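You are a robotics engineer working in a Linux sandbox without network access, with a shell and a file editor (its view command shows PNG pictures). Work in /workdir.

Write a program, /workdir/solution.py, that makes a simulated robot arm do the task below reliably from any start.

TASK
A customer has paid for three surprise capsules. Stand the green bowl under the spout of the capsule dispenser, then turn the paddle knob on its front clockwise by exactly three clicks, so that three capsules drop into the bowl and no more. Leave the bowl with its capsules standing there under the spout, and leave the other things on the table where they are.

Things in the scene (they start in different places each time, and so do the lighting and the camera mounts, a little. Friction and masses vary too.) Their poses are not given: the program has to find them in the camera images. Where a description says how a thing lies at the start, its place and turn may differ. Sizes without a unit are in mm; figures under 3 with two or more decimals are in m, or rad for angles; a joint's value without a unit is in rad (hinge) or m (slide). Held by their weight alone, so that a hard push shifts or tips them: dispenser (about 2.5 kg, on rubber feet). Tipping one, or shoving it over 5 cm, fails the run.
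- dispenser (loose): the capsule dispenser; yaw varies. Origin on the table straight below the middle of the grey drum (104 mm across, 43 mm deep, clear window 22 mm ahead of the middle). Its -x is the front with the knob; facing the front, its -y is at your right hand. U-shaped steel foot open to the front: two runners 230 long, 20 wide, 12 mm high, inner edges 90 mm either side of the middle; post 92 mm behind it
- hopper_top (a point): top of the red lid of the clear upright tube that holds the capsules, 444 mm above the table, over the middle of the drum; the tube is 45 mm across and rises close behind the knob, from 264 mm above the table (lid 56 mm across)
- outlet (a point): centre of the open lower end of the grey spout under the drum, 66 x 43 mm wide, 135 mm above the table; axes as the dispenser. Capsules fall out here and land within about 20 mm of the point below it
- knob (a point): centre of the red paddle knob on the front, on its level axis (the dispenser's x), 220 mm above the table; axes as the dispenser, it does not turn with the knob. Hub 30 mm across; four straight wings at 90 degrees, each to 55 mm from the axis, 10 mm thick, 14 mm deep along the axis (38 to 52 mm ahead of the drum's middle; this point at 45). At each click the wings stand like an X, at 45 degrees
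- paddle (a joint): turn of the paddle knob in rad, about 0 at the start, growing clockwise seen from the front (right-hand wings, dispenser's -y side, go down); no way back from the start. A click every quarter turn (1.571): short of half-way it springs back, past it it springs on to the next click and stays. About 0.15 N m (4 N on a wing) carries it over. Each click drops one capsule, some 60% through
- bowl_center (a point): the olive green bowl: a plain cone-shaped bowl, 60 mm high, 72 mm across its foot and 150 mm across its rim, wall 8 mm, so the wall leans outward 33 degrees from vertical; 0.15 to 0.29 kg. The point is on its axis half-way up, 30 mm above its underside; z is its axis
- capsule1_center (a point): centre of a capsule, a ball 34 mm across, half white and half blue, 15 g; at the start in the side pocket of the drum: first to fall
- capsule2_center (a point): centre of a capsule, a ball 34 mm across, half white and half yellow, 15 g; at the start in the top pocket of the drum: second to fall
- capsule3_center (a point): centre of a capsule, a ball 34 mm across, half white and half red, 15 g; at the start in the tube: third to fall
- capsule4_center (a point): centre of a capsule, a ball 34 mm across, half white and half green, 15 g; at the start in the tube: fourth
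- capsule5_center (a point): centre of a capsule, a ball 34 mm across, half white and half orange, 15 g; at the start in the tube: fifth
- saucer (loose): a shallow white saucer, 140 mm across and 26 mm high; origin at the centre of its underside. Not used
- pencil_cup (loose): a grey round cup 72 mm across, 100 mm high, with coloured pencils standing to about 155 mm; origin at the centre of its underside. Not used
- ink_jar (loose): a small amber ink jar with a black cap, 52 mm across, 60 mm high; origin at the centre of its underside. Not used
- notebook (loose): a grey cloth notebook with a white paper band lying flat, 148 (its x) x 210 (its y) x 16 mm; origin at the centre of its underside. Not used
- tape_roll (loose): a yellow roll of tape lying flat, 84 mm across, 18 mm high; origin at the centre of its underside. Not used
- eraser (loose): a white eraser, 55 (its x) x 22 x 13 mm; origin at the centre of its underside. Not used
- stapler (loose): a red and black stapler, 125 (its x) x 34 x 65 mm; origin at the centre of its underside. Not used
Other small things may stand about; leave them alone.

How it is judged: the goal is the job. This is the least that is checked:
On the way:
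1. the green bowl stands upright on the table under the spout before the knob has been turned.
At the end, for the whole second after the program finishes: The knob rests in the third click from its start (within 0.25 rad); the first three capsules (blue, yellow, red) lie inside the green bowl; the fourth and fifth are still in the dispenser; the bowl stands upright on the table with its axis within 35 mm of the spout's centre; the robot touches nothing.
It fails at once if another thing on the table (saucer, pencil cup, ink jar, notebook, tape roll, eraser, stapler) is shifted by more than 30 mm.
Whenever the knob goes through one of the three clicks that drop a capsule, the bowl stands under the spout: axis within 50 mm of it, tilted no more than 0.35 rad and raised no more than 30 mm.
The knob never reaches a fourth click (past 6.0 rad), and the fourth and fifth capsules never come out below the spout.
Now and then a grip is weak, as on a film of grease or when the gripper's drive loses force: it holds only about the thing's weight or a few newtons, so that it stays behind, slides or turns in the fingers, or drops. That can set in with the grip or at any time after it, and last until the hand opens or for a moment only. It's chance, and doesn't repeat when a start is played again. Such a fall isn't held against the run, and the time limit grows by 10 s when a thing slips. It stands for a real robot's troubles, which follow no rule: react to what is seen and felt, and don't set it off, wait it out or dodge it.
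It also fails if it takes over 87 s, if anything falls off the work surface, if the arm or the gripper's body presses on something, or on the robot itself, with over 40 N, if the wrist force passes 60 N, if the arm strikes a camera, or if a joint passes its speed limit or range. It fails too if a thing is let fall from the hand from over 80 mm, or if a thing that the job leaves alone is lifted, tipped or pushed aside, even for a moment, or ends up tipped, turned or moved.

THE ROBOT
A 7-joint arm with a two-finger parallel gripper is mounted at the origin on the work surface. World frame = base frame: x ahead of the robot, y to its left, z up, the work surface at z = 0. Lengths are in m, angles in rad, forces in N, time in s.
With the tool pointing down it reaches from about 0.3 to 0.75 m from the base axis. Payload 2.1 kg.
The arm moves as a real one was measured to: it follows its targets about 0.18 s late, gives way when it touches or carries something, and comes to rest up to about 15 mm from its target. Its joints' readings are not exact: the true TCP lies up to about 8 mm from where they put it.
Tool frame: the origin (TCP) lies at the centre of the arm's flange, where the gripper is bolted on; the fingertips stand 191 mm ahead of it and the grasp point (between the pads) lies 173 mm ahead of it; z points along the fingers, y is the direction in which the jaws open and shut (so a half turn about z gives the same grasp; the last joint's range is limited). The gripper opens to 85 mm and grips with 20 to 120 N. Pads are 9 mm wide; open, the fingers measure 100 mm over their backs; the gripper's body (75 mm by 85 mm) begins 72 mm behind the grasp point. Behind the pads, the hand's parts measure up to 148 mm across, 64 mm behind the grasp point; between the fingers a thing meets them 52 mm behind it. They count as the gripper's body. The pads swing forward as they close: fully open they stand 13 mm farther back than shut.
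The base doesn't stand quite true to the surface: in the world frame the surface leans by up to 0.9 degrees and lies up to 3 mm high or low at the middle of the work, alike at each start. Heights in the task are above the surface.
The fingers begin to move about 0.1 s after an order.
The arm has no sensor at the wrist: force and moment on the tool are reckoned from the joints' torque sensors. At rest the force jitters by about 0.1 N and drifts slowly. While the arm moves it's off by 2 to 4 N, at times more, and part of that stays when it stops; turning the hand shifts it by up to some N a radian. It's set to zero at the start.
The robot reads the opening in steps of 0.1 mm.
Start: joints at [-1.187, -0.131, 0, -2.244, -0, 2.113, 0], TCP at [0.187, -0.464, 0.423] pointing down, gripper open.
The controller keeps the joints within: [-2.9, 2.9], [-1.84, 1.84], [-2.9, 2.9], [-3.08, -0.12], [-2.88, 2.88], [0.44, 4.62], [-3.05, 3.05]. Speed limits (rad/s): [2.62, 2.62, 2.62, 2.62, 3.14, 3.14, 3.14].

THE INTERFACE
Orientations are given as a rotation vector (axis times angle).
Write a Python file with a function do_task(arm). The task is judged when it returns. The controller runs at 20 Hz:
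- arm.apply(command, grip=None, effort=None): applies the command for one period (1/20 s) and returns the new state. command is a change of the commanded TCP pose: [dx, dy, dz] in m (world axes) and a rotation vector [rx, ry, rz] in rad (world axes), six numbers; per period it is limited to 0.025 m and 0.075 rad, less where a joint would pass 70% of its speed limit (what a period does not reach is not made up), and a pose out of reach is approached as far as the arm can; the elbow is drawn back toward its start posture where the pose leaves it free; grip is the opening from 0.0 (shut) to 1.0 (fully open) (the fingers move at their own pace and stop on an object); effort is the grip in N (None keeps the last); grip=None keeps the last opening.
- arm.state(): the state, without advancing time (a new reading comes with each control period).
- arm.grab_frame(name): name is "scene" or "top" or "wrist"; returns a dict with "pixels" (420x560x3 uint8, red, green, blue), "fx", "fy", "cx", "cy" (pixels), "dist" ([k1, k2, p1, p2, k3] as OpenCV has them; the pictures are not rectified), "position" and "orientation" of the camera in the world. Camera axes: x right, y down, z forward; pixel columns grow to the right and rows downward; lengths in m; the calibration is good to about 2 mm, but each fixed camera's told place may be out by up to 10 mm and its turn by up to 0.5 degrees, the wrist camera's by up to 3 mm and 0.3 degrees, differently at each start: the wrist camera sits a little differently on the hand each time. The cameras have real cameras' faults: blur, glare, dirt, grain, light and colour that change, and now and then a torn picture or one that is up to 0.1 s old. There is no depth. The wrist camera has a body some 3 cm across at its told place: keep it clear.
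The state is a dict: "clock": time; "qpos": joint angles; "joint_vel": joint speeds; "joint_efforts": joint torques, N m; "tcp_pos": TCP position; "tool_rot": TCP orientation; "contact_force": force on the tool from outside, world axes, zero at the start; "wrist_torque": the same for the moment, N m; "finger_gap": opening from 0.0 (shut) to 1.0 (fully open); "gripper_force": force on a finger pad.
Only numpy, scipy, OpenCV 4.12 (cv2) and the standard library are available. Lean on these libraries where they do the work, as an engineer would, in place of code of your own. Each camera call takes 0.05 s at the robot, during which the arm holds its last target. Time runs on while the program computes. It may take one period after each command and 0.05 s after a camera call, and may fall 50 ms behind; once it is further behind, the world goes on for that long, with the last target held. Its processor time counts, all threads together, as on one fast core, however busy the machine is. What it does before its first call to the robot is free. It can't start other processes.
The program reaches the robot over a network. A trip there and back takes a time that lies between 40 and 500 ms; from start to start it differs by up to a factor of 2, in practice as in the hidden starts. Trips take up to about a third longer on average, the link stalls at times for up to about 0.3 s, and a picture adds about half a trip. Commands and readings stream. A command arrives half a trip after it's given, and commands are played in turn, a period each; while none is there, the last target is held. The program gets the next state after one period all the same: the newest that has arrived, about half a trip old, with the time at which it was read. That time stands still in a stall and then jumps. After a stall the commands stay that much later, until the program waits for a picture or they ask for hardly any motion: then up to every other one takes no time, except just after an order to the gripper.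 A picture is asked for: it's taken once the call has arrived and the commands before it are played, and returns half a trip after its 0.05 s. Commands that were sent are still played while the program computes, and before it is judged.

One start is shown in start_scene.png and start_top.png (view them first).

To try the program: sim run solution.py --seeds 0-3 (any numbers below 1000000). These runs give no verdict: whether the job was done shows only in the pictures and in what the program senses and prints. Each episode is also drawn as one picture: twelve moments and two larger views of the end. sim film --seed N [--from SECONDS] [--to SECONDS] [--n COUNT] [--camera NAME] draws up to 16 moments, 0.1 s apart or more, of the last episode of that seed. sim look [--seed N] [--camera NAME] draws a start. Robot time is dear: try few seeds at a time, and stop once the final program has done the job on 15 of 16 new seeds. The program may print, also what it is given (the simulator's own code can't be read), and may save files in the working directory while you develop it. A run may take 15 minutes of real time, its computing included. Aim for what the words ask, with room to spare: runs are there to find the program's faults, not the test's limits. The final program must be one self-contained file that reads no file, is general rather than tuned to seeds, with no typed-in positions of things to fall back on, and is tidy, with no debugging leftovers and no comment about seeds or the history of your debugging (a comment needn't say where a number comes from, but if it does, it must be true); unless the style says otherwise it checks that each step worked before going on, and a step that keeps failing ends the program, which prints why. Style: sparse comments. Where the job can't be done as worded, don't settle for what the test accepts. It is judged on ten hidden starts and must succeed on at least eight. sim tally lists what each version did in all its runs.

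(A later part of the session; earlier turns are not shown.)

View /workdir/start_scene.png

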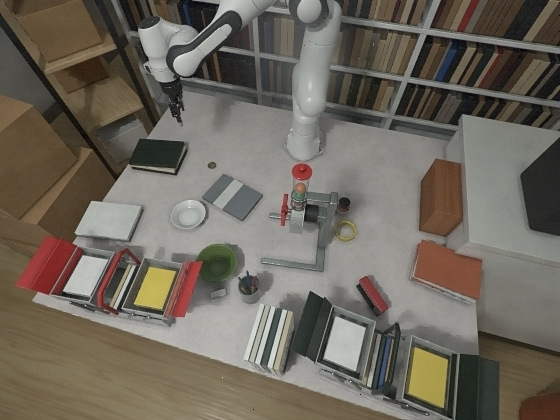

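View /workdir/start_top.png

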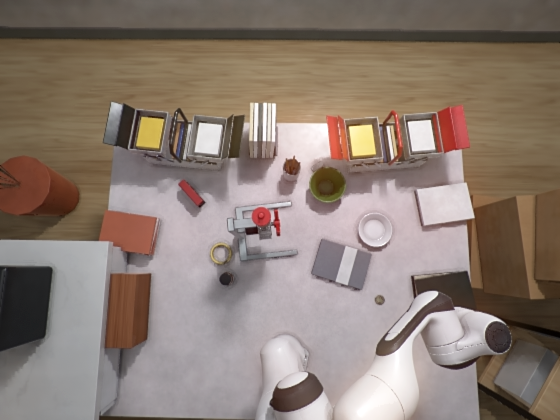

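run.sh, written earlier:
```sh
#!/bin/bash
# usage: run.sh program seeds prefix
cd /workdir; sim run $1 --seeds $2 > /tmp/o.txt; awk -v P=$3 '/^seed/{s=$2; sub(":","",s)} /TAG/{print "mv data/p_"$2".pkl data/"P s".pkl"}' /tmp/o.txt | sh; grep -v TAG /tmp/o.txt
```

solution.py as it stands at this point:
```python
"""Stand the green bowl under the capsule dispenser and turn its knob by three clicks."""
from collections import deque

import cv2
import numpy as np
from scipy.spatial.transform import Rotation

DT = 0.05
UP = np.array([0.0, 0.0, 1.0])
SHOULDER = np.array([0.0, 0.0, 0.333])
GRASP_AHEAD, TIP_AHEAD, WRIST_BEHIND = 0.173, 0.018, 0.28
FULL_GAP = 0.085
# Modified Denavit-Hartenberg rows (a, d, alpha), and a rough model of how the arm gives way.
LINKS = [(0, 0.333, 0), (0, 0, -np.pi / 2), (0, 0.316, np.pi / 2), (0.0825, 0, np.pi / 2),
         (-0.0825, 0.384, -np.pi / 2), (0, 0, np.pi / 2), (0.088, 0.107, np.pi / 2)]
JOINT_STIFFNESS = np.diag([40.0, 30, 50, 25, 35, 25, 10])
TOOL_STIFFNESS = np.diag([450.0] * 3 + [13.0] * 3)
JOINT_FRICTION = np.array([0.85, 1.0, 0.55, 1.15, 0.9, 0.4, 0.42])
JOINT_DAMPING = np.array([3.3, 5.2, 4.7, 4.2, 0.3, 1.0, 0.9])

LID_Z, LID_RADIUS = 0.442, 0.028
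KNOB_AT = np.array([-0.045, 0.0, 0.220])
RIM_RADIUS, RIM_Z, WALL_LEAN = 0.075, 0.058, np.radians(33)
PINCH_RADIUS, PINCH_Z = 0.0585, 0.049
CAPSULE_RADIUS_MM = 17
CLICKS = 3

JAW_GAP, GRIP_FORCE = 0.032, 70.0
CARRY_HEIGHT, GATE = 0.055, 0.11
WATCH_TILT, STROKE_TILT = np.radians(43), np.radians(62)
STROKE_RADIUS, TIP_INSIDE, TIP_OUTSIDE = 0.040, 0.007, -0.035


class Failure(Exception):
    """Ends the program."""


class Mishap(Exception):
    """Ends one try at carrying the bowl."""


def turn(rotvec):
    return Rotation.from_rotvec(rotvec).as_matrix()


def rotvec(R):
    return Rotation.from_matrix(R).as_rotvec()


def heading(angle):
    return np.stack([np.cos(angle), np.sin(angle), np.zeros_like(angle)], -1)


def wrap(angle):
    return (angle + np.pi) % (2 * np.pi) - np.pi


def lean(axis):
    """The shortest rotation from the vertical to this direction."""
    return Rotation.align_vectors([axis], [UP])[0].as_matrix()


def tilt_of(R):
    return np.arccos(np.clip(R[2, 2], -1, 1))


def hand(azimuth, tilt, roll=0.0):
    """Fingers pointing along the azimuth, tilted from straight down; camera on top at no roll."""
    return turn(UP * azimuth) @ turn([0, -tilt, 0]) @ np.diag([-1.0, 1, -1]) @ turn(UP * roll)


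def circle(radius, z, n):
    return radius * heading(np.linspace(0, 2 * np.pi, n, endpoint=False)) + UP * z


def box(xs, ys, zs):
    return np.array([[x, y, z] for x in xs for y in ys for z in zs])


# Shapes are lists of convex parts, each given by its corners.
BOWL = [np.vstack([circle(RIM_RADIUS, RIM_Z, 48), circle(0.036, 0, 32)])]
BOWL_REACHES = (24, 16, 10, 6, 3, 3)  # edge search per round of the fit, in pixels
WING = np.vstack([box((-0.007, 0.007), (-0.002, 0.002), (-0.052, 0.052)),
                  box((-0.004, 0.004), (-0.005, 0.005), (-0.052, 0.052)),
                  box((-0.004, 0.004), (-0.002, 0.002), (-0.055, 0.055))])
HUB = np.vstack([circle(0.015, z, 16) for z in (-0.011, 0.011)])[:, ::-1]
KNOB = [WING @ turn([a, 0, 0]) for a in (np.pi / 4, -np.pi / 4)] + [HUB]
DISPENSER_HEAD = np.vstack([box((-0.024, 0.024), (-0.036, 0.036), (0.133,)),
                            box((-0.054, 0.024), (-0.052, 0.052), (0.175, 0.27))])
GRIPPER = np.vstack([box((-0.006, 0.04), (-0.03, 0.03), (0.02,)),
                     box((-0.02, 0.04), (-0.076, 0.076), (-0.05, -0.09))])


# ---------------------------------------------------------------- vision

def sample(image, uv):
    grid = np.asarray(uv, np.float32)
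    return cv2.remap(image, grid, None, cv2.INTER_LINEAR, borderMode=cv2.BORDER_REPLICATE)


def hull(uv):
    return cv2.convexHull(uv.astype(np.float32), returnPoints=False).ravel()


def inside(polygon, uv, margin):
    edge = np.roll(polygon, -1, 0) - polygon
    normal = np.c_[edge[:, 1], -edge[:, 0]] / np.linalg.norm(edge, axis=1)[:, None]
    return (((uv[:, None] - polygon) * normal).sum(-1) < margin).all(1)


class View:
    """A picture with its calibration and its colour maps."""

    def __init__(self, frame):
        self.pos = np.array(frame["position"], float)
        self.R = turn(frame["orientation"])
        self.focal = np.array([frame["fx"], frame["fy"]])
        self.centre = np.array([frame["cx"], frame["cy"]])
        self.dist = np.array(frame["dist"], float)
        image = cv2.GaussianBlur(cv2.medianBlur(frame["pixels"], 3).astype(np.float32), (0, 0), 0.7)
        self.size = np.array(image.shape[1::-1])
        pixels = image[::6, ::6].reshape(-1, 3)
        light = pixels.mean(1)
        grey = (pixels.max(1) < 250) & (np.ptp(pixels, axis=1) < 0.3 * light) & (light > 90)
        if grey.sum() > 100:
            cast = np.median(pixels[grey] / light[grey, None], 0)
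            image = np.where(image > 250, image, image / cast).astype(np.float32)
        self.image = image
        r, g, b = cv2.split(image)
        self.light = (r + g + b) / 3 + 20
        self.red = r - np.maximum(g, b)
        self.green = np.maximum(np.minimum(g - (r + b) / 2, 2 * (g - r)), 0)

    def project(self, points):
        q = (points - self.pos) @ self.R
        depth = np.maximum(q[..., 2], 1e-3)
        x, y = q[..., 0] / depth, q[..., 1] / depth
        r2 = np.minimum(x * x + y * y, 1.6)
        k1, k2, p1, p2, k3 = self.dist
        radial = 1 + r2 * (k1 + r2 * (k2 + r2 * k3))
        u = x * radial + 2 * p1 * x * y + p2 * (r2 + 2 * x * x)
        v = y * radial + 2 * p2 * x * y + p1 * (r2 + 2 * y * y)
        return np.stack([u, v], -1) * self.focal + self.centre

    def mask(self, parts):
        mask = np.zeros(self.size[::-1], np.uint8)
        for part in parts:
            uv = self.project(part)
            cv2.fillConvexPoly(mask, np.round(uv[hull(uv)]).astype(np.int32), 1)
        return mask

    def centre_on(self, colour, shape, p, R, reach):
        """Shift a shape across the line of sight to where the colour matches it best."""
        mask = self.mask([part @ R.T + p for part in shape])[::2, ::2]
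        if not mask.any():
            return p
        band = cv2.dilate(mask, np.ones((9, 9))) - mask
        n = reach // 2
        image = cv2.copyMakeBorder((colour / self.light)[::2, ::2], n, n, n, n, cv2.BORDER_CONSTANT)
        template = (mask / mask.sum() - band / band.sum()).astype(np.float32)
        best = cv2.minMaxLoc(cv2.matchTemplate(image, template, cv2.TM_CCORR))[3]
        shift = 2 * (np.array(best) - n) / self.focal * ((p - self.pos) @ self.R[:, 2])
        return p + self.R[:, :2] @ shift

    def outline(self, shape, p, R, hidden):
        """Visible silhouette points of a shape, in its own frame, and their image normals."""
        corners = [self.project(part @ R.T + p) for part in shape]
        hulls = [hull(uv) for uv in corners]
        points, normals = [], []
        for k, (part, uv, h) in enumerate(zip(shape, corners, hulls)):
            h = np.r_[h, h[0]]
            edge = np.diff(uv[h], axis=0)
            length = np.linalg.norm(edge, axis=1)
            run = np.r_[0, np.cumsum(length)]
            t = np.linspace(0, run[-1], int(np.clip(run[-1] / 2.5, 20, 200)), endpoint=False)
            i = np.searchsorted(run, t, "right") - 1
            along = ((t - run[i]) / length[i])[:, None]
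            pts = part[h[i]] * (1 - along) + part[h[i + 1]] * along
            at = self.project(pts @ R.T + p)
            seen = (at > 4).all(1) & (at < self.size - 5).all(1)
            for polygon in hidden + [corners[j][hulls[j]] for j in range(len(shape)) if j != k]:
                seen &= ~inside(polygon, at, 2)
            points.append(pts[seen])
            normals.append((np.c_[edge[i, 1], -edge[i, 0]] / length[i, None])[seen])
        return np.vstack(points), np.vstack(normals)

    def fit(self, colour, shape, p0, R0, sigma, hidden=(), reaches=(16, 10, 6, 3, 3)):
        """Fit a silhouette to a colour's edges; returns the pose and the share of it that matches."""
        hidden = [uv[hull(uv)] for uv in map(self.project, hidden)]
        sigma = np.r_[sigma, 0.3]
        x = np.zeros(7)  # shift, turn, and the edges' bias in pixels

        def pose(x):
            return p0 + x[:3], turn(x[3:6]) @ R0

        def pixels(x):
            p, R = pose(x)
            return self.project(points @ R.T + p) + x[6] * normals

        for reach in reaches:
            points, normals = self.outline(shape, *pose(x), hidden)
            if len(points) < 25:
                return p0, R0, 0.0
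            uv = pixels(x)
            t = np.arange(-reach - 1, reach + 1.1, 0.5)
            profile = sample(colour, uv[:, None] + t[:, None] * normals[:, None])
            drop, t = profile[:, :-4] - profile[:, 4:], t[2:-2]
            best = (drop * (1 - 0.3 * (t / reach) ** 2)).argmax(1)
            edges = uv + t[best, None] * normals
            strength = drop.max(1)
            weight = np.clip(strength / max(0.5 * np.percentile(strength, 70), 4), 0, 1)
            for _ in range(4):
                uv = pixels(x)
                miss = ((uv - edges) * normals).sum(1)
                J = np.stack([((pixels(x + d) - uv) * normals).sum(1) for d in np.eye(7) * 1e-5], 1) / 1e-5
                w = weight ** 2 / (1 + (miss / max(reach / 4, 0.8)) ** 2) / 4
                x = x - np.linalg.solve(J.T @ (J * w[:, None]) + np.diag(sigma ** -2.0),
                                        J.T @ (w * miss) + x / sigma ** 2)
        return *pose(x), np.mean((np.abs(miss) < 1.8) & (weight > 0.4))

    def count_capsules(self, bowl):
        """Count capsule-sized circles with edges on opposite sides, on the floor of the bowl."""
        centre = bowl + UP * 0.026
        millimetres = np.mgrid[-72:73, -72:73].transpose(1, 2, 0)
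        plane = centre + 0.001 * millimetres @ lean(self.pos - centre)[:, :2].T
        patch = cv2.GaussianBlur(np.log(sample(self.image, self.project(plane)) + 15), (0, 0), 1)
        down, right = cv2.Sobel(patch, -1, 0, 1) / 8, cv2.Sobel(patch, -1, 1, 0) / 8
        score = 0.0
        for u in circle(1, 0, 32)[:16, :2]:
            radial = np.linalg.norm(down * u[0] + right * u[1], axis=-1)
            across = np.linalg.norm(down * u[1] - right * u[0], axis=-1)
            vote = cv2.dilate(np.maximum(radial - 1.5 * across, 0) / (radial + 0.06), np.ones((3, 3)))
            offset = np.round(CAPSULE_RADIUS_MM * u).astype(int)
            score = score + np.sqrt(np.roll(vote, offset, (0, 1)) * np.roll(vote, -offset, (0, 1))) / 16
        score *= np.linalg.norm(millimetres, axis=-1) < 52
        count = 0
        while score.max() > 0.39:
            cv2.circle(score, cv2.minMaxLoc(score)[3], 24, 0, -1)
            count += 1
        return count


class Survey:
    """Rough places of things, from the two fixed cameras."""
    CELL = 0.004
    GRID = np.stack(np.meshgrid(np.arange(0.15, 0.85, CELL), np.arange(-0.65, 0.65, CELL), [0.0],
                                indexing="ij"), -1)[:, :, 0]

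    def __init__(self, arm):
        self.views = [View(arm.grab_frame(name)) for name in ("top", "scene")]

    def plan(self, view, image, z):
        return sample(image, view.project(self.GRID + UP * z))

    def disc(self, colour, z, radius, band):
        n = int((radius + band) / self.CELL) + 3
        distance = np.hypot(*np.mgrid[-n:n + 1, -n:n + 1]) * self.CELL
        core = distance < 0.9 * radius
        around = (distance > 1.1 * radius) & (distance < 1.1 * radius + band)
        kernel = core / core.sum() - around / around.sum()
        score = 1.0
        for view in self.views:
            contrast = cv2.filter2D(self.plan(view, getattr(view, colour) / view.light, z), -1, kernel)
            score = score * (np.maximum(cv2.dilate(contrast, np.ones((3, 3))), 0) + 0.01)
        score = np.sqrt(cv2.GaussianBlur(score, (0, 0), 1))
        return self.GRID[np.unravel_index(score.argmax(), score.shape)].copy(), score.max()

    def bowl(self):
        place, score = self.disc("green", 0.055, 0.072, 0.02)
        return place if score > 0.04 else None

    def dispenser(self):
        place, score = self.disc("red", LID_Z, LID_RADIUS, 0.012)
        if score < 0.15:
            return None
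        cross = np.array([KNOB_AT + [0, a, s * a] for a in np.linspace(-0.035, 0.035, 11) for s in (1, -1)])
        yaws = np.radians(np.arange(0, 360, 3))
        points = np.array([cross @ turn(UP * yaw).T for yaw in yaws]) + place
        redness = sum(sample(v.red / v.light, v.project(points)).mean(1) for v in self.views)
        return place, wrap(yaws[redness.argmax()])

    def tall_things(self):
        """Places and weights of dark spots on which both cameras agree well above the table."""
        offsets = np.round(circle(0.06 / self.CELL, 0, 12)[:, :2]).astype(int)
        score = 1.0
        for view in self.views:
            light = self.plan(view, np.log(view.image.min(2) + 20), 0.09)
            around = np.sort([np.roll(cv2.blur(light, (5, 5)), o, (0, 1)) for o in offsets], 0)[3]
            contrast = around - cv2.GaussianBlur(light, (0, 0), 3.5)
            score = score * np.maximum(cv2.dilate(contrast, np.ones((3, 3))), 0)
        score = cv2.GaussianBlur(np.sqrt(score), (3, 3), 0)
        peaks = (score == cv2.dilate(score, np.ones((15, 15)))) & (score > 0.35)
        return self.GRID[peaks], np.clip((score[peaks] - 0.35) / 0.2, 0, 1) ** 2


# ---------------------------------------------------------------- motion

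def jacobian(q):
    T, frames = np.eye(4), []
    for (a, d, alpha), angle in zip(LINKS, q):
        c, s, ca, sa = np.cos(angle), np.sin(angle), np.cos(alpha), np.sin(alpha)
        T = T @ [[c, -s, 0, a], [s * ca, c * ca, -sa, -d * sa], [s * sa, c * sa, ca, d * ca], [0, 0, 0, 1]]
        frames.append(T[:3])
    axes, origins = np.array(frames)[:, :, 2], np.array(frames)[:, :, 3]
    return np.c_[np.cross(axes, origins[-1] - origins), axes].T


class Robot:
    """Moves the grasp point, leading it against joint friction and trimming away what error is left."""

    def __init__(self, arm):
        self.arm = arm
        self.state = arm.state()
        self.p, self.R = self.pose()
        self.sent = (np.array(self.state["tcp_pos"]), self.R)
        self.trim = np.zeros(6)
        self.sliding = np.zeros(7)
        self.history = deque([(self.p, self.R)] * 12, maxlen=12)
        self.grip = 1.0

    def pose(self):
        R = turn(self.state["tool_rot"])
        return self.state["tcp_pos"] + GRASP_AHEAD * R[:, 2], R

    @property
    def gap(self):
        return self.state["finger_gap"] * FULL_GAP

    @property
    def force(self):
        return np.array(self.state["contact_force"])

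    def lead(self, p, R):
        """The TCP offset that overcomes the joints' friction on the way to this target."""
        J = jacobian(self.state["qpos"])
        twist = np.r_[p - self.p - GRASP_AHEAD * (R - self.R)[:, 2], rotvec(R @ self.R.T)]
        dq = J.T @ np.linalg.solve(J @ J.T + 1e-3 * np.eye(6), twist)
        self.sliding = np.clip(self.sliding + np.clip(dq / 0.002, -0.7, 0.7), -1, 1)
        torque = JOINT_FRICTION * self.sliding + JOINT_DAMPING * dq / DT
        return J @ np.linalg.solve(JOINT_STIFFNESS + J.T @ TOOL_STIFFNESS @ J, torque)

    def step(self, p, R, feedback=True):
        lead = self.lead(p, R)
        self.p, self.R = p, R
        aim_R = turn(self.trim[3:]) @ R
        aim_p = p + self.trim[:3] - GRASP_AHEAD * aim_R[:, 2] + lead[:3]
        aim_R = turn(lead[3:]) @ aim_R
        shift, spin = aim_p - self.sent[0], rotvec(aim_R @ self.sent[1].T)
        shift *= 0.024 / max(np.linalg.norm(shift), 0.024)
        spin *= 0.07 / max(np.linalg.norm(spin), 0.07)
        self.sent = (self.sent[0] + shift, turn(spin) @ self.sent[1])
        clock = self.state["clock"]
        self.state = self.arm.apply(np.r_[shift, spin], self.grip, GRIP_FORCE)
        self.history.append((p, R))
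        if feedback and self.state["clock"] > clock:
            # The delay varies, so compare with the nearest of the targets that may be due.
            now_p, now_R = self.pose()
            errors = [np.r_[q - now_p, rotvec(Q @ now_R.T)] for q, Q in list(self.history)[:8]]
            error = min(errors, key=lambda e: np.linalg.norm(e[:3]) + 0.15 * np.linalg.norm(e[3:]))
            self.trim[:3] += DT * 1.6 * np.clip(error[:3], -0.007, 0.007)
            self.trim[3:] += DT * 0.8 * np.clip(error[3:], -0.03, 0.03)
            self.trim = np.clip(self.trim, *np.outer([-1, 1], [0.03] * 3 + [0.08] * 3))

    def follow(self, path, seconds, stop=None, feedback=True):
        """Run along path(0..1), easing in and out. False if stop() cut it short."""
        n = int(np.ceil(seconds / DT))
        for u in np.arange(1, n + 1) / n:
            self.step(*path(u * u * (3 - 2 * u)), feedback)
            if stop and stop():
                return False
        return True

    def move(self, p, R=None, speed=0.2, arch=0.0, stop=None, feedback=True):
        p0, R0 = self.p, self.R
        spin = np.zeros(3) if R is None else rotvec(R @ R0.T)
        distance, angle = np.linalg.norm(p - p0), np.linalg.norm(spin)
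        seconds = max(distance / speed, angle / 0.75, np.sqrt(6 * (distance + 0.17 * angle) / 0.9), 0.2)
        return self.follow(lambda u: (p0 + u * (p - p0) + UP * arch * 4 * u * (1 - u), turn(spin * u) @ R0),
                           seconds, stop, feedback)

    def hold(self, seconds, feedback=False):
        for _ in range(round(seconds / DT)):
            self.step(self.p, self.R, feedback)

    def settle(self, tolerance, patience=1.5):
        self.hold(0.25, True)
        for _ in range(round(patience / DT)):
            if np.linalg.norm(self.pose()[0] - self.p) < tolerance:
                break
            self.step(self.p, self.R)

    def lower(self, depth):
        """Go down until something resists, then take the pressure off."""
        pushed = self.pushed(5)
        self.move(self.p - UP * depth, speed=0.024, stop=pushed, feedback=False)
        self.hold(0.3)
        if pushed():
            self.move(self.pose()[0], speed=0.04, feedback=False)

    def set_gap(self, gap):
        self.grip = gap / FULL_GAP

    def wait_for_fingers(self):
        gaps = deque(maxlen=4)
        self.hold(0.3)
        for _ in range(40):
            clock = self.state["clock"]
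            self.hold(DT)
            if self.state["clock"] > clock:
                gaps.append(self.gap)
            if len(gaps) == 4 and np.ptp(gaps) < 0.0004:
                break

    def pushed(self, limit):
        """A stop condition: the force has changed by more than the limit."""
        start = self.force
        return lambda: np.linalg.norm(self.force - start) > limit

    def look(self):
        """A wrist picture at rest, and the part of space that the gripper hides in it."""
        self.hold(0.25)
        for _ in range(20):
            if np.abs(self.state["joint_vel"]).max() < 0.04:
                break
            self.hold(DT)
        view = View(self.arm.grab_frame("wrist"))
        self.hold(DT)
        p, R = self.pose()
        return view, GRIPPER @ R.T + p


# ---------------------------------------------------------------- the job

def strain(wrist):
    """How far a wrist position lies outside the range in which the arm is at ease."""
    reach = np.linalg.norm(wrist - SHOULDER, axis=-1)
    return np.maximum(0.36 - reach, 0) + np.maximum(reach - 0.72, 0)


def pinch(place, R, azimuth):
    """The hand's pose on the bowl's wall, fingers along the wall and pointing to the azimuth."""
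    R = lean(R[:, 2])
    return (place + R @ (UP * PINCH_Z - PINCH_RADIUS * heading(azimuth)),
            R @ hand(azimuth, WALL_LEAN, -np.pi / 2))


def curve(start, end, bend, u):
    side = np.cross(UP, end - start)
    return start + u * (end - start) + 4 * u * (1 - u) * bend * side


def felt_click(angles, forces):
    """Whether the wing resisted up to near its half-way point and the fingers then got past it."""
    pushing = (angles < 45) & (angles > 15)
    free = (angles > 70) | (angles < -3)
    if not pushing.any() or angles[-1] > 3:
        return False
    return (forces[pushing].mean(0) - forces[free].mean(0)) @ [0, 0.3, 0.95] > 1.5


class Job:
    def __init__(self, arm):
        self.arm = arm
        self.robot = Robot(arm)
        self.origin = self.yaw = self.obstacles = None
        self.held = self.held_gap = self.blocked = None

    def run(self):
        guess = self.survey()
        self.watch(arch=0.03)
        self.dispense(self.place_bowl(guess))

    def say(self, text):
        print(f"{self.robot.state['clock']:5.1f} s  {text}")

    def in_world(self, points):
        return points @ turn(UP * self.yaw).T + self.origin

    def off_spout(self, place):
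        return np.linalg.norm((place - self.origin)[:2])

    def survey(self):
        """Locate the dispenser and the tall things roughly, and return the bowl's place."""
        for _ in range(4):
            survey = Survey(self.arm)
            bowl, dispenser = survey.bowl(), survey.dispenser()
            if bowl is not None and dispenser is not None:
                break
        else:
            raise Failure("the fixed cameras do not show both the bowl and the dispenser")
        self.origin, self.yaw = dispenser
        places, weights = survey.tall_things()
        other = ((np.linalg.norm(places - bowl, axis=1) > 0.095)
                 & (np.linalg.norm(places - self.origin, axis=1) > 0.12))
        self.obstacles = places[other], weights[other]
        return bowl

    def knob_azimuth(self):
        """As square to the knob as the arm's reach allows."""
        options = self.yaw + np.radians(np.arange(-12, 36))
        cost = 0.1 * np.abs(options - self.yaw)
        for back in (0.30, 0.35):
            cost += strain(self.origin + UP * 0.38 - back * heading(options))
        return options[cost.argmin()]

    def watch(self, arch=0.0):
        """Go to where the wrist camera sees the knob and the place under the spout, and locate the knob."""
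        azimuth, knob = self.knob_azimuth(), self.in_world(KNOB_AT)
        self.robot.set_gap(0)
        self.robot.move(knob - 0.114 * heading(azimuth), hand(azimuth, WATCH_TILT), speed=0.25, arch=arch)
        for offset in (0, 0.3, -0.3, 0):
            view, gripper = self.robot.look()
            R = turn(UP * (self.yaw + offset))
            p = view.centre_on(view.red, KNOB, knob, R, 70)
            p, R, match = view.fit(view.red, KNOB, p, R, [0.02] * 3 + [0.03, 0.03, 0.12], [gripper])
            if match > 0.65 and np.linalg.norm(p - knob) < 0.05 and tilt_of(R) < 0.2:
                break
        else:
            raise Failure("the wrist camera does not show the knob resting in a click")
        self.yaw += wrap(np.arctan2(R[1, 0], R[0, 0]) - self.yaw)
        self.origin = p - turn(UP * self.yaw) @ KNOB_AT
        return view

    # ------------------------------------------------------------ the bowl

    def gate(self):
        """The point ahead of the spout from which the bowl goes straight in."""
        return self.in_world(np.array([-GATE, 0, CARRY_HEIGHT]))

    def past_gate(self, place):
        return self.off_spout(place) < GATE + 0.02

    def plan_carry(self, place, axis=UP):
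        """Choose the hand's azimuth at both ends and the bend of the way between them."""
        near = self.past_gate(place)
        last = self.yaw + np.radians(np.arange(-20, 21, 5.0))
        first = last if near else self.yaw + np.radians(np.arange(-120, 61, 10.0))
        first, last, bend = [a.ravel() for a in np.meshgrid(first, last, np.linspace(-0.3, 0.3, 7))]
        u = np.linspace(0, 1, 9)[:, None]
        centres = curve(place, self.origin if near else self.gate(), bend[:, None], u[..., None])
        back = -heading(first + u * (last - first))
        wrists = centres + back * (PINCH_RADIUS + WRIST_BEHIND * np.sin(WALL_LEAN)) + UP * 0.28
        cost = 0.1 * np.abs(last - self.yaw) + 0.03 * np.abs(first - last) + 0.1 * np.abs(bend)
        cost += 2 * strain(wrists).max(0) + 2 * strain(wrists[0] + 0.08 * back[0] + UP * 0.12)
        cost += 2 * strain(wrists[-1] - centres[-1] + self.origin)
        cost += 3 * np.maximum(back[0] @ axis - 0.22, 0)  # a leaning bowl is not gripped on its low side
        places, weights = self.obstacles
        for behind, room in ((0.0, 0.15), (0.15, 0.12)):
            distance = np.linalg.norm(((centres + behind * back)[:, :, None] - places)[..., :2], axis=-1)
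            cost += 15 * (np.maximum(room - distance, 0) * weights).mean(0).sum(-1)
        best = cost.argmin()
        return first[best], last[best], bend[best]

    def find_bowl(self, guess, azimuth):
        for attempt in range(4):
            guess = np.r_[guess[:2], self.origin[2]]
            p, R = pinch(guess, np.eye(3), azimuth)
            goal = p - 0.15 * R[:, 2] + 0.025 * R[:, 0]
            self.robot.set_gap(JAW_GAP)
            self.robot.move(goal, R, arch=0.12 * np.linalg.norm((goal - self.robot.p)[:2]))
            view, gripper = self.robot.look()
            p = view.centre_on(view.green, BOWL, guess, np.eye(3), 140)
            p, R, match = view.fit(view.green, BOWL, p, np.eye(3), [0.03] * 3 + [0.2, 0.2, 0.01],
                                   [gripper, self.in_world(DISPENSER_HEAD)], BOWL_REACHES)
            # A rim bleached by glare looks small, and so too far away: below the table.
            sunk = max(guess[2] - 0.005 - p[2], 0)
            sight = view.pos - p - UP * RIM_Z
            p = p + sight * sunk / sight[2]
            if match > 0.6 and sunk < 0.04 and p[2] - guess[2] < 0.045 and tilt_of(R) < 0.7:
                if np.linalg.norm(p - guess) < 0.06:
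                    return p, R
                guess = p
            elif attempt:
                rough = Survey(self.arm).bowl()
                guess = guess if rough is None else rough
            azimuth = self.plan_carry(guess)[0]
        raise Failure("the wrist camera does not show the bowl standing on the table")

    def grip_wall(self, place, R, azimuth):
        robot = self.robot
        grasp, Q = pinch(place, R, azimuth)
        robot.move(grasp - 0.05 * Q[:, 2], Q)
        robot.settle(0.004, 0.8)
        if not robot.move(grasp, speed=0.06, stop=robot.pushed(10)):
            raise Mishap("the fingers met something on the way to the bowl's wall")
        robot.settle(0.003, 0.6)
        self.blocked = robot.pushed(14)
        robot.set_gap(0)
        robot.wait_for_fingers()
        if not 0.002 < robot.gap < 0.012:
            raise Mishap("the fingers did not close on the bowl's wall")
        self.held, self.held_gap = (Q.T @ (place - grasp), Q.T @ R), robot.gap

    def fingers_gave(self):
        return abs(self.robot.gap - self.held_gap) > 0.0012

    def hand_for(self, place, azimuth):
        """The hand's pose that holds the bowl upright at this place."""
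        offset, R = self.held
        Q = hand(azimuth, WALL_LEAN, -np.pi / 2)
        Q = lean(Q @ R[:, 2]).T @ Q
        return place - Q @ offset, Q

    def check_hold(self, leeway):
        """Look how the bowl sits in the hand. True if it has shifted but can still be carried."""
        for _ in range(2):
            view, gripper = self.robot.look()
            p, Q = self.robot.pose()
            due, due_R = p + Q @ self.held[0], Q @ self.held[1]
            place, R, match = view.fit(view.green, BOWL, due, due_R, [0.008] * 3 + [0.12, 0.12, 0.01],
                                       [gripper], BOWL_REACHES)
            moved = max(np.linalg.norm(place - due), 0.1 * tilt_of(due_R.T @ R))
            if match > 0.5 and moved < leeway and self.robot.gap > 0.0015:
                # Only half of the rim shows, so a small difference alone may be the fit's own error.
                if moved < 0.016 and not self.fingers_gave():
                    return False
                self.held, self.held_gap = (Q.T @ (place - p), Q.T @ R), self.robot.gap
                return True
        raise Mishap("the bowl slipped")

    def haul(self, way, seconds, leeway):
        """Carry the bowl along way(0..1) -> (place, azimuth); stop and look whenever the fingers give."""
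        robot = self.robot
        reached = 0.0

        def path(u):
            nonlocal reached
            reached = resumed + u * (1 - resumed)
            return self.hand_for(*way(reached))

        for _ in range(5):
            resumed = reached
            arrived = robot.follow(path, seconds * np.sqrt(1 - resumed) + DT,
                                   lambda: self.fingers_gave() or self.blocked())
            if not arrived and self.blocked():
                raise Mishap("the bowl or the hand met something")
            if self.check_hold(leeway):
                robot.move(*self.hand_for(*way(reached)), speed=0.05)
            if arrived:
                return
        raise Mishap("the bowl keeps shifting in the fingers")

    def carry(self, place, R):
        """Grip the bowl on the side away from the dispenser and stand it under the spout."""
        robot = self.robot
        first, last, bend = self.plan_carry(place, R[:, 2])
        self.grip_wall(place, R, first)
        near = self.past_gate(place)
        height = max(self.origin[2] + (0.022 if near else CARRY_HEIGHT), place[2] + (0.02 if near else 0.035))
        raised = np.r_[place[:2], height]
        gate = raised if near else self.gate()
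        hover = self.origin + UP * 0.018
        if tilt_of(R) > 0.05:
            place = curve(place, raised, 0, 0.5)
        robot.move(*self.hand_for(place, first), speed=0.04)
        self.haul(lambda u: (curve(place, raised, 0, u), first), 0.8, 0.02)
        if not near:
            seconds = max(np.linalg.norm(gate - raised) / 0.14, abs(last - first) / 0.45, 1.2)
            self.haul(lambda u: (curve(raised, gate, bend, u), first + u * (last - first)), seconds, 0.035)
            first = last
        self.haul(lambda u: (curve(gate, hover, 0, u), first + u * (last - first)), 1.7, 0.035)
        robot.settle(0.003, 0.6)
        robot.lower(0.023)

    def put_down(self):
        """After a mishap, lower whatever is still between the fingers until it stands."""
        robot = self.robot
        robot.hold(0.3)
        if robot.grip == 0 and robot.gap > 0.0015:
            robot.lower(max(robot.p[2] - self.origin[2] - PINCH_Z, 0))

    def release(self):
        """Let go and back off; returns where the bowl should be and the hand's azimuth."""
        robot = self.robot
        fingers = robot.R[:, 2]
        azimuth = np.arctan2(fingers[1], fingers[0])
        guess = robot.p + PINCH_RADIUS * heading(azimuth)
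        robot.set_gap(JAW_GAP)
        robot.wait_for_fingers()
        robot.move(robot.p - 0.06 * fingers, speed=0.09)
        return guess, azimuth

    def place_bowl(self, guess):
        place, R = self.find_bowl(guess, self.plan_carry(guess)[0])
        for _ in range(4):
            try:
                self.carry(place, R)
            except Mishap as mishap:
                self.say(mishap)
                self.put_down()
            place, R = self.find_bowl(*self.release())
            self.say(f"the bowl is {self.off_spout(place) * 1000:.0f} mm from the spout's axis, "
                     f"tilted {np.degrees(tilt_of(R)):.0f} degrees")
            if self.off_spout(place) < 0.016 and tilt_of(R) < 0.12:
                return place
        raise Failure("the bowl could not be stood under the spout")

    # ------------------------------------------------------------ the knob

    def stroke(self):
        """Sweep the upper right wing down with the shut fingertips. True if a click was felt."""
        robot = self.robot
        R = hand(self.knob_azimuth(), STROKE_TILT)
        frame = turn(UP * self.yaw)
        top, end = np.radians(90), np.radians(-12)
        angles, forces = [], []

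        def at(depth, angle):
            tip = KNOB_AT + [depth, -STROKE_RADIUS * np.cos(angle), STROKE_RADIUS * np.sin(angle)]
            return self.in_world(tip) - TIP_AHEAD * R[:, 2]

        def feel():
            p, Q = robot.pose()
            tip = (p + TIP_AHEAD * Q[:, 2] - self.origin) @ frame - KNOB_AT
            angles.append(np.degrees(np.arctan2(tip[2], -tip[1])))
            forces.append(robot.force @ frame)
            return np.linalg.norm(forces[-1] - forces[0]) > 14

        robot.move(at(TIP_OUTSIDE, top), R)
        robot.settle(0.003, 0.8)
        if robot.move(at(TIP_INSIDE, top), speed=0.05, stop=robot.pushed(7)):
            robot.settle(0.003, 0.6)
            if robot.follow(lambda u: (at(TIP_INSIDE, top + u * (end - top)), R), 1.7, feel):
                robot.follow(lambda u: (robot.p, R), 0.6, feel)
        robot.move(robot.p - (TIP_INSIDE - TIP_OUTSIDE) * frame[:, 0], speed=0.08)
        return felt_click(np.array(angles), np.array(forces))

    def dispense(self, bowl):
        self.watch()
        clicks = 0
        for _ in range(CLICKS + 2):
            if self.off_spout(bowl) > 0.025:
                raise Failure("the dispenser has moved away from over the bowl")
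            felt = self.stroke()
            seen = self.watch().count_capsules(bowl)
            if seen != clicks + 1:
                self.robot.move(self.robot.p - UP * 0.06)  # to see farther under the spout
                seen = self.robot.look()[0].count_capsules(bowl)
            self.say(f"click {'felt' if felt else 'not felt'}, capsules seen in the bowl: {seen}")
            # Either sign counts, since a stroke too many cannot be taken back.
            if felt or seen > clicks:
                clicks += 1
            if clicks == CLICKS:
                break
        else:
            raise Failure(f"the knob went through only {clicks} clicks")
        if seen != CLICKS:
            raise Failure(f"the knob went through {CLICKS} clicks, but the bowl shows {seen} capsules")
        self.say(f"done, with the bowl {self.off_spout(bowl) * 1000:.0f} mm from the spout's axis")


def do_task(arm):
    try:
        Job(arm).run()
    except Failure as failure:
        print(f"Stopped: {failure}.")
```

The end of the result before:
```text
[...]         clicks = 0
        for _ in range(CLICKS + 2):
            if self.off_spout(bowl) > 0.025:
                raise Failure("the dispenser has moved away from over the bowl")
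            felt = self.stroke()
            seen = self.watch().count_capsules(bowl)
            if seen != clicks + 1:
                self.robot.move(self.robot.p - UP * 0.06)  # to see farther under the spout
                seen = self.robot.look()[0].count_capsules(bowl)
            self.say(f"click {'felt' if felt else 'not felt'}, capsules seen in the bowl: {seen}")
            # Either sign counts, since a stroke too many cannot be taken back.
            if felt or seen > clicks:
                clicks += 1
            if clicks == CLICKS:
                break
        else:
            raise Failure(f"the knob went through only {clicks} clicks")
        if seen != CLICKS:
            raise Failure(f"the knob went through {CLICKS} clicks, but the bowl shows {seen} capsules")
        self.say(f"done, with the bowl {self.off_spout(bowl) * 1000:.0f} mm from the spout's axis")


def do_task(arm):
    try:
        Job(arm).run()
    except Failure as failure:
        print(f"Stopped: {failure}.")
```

```bash
cd /workdir; python3 - <<'E'
s=open('solution.py').read()
def rep(a,b):
    global s
    assert s.count(a)==1,a
    s=s.replace(a,b)
rep("""first), 0.8, 0.02)
""","""first), 0.8, 0.02)
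        if robot.state["gripper_force"] < 0.4 * GRIP_FORCE or robot.gap < FINGERTIP_GAP:
            raise Mishap("the grip is too weak or too shallow to set out with")
""")
rep("JAW_GAP, GRIP_FORCE = 0.032, 70.0\n","""JAW_GAP, GRIP_FORCE = 0.032, 70.0
EMPTY_GAP, FINGERTIP_GAP = 0.0015, 0.0028  # the reading shrinks as the wall slides toward the fingertips
""")
rep("self.robot.gap > 0.0015","self.robot.gap > EMPTY_GAP")
rep("robot.gap > 0.0015","robot.gap > EMPTY_GAP")
rep("if not 0.002 < robot.gap < 0.012","if not EMPTY_GAP < robot.gap < 0.012")
rep("""def turn(rotvec):
    return Rotation.from_rotvec(rotvec).as_matrix()""","""def turn(vector):
    return Rotation.from_rotvec(vector).as_matrix()""")
open('solution.py','w').write(s)
E
sim run solution.py --seeds 100-107 | tee data/final1.txt | grep -v printed
```

```text
seed 100: stopped at 3.68 s: the arm or the gripper's body pressed on something with over 40 N (gripper body/arm wrist3 on paddle_c3) (3.68 s)
  peaks (forces smoothed over 0.04 s; joint_speed as a share of its limit): {'wrist_N': 35.71, 'joint_speed': 0.6}
seed 101: ran (48.48 s)
  peaks (forces smoothed over 0.04 s; joint_speed as a share of its limit): {'wrist_N': 5.04, 'joint_speed': 0.32}
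     23.1 s  the bowl is 4 mm from the spout's axis, tilted 1 degrees
     33.2 s  click felt, capsules seen in the bowl: 1
     40.1 s  click felt, capsules seen in the bowl: 2
     47.0 s  click felt, capsules seen in the bowl: 3
     47.0 s  done, with the bowl 3 mm from the spout's axis
seed 102: ran (51.48 s)
  peaks (forces smoothed over 0.04 s; joint_speed as a share of its limit): {'wrist_N': 4.39, 'joint_speed': 0.39}
     25.8 s  the bowl is 4 mm from the spout's axis, tilted 1 degrees
     35.7 s  click felt, capsules seen in the bowl: 1
     43.0 s  click felt, capsules seen in the bowl: 2
     50.0 s  click felt, capsules seen in the bowl: 3
     50.0 s  done, with the bowl 4 mm from the spout's axis
seed 103: stopped at 3.27 s: the arm or the gripper's body pressed on something with over 40 N (gripper body/arm wrist3 on dispenser_c40) (3.27 s)
  peaks (forces smoothed over 0.04 s; joint_speed as a share of its limit): {'wrist_N': 21.23, 'joint_speed': 0.46}
seed 104: ran (52.7 s)
  peaks (forces smoothed over 0.04 s; joint_speed as a share of its limit): {'wrist_N': 5.15, 'joint_speed': 0.33}
     26.7 s  the bowl is 5 mm from the spout's axis, tilted 1 degrees
     36.8 s  click felt, capsules seen in the bowl: 1
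     44.1 s  click felt, capsules seen in the bowl: 2
     51.2 s  click felt, capsules seen in the bowl: 3
     51.2 s  done, with the bowl 4 mm from the spout's axis
seed 105: ran (52.44 s)
  peaks (forces smoothed over 0.04 s; joint_speed as a share of its limit): {'wrist_N': 4.22, 'joint_speed': 0.32}
     27.3 s  the bowl is 1 mm from the spout's axis, tilted 1 degrees
     37.0 s  click felt, capsules seen in the bowl: 1
     44.1 s  click felt, capsules seen in the bowl: 2
     51.0 s  click felt, capsules seen in the bowl: 3
     51.0 s  done, with the bowl 2 mm from the spout's axis
seed 106: ran (53.18 s)
  peaks (forces smoothed over 0.04 s; joint_speed as a share of its limit): {'wrist_N': 5.15, 'joint_speed': 0.31}
     26.6 s  the bowl is 5 mm from the spout's axis, tilted 2 degrees
     37.1 s  click felt, capsules seen in the bowl: 1
     44.5 s  click felt, capsules seen in the bowl: 2
     51.7 s  click felt, capsules seen in the bowl: 3
     51.7 s  done, with the bowl 4 mm from the spout's axis
seed 107: ran (48.28 s)
  peaks (forces smoothed over 0.04 s; joint_speed as a share of its limit): {'wrist_N': 5.29, 'joint_speed': 0.32}
     23.1 s  the bowl is 2 mm from the spout's axis, tilted 1 degrees
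     32.7 s  click felt, capsules seen in the bowl: 1
     40.1 s  click felt, capsules seen in the bowl: 2
     46.9 s  click felt, capsules seen in the bowl: 3
     46.9 s  done, with the bowl 1 mm from the spout's axis
seed 100 drawn, picture: /workdir/pics/film_62_100.png
seed 101 drawn, picture: /workdir/pics/film_62_101.png
seed 102 drawn, picture: /workdir/pics/film_62_102.png
seed 103 drawn, picture: /workdir/pics/film_62_103.png
seed 104 drawn, picture: /workdir/pics/film_62_104.png
seed 105 drawn, picture: /workdir/pics/film_62_105.png
seed 106 drawn, picture: /workdir/pics/film_62_106.png
seed 107 drawn, picture: /workdir/pics/film_62_107.png
8 run
```

View /workdir/pics/film_62_100.png

View /workdir/pics/film_62_103.png

```bash
cd /workdir; dev/run.sh dev/probe.py 100,103 s | head -3; ls data/s10?.pkl; python3 - <<'E'
import sys,pickle; sys.path.insert(0,'/workdir')
from solution import *
class A:
    def __init__(s,k): s.st,s.fr=pickle.load(open(f'/workdir/data/s{k}.pkl','rb'))
    def state(s): return s.st
    def grab_frame(s,n): return s.fr[n][0]
ims=[]
for k in (100,103):
    a=A(k); S=Survey(a); print(k,S.dispenser(),S.disc("red", LID_Z, LID_RADIUS, 0.012))
    row=[]
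    for v in S.views:
        u=v.project(S.dispenser()[0]+UP*.25).astype(int); row.append(cv2.resize(v.image[u[1]-70:u[1]+70,u[0]-70:u[0]+70,::-1].clip(0,255).astype(np.uint8),None,fx=4,fy=4,interpolation=cv2.INTER_CUBIC))
    ims.append(np.hstack(row))
cv2.imwrite('pics/m.png',np.vstack(ims))
E
```

View /workdir/pics/m.png

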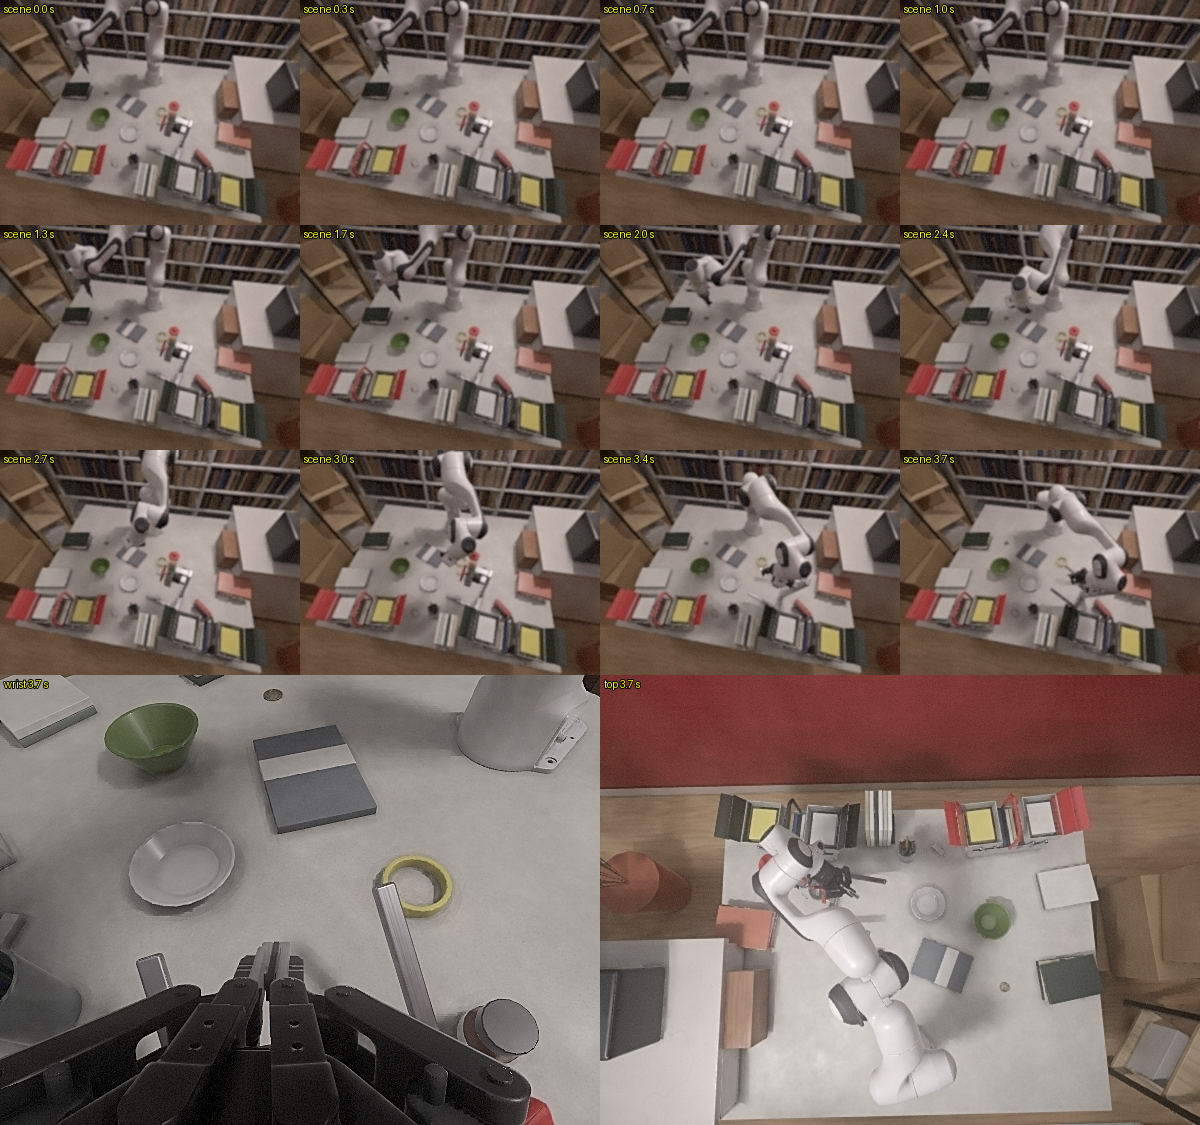

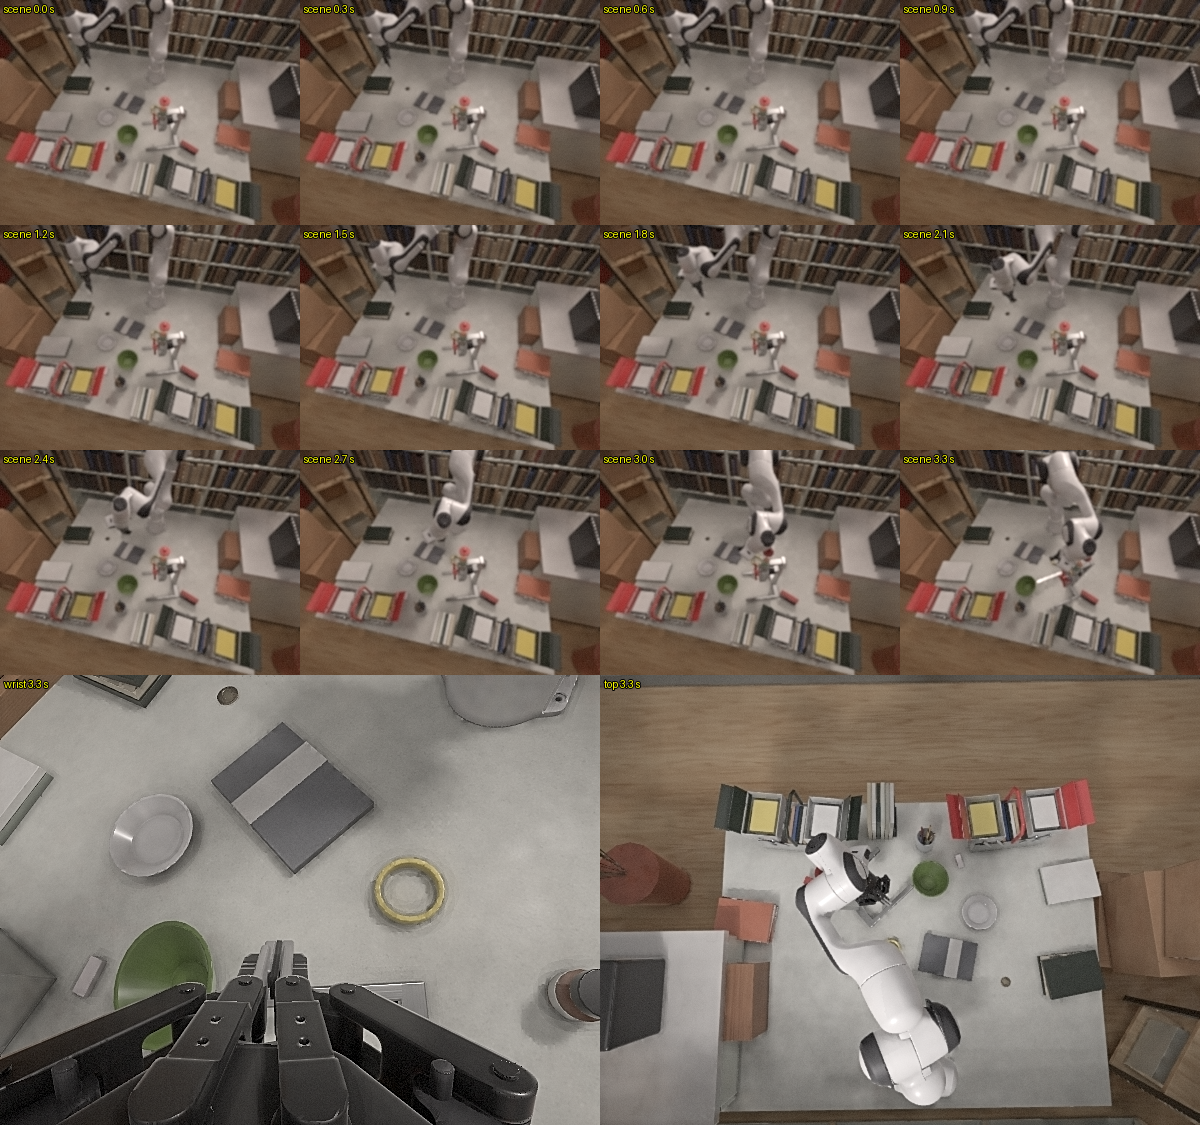

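```text
seed 100: ran (1.91 s)
  peaks (forces smoothed over 0.04 s; joint_speed as a share of its limit): {'wrist_N': 0.07, 'joint_speed': 0.0}
  printed:
data/s100.pkl
data/s103.pkl
100 (array([0.558, 0.178, 0.   ]), np.float64(-2.5132741228718345)) (array([0.558, 0.178, 0.   ]), np.float32(0.46538532))
103 (array([0.534, 0.138, 0.   ]), np.float64(-2.408554367752174)) (array([0.534, 0.138, 0.   ]), np.float32(0.49444145))
```

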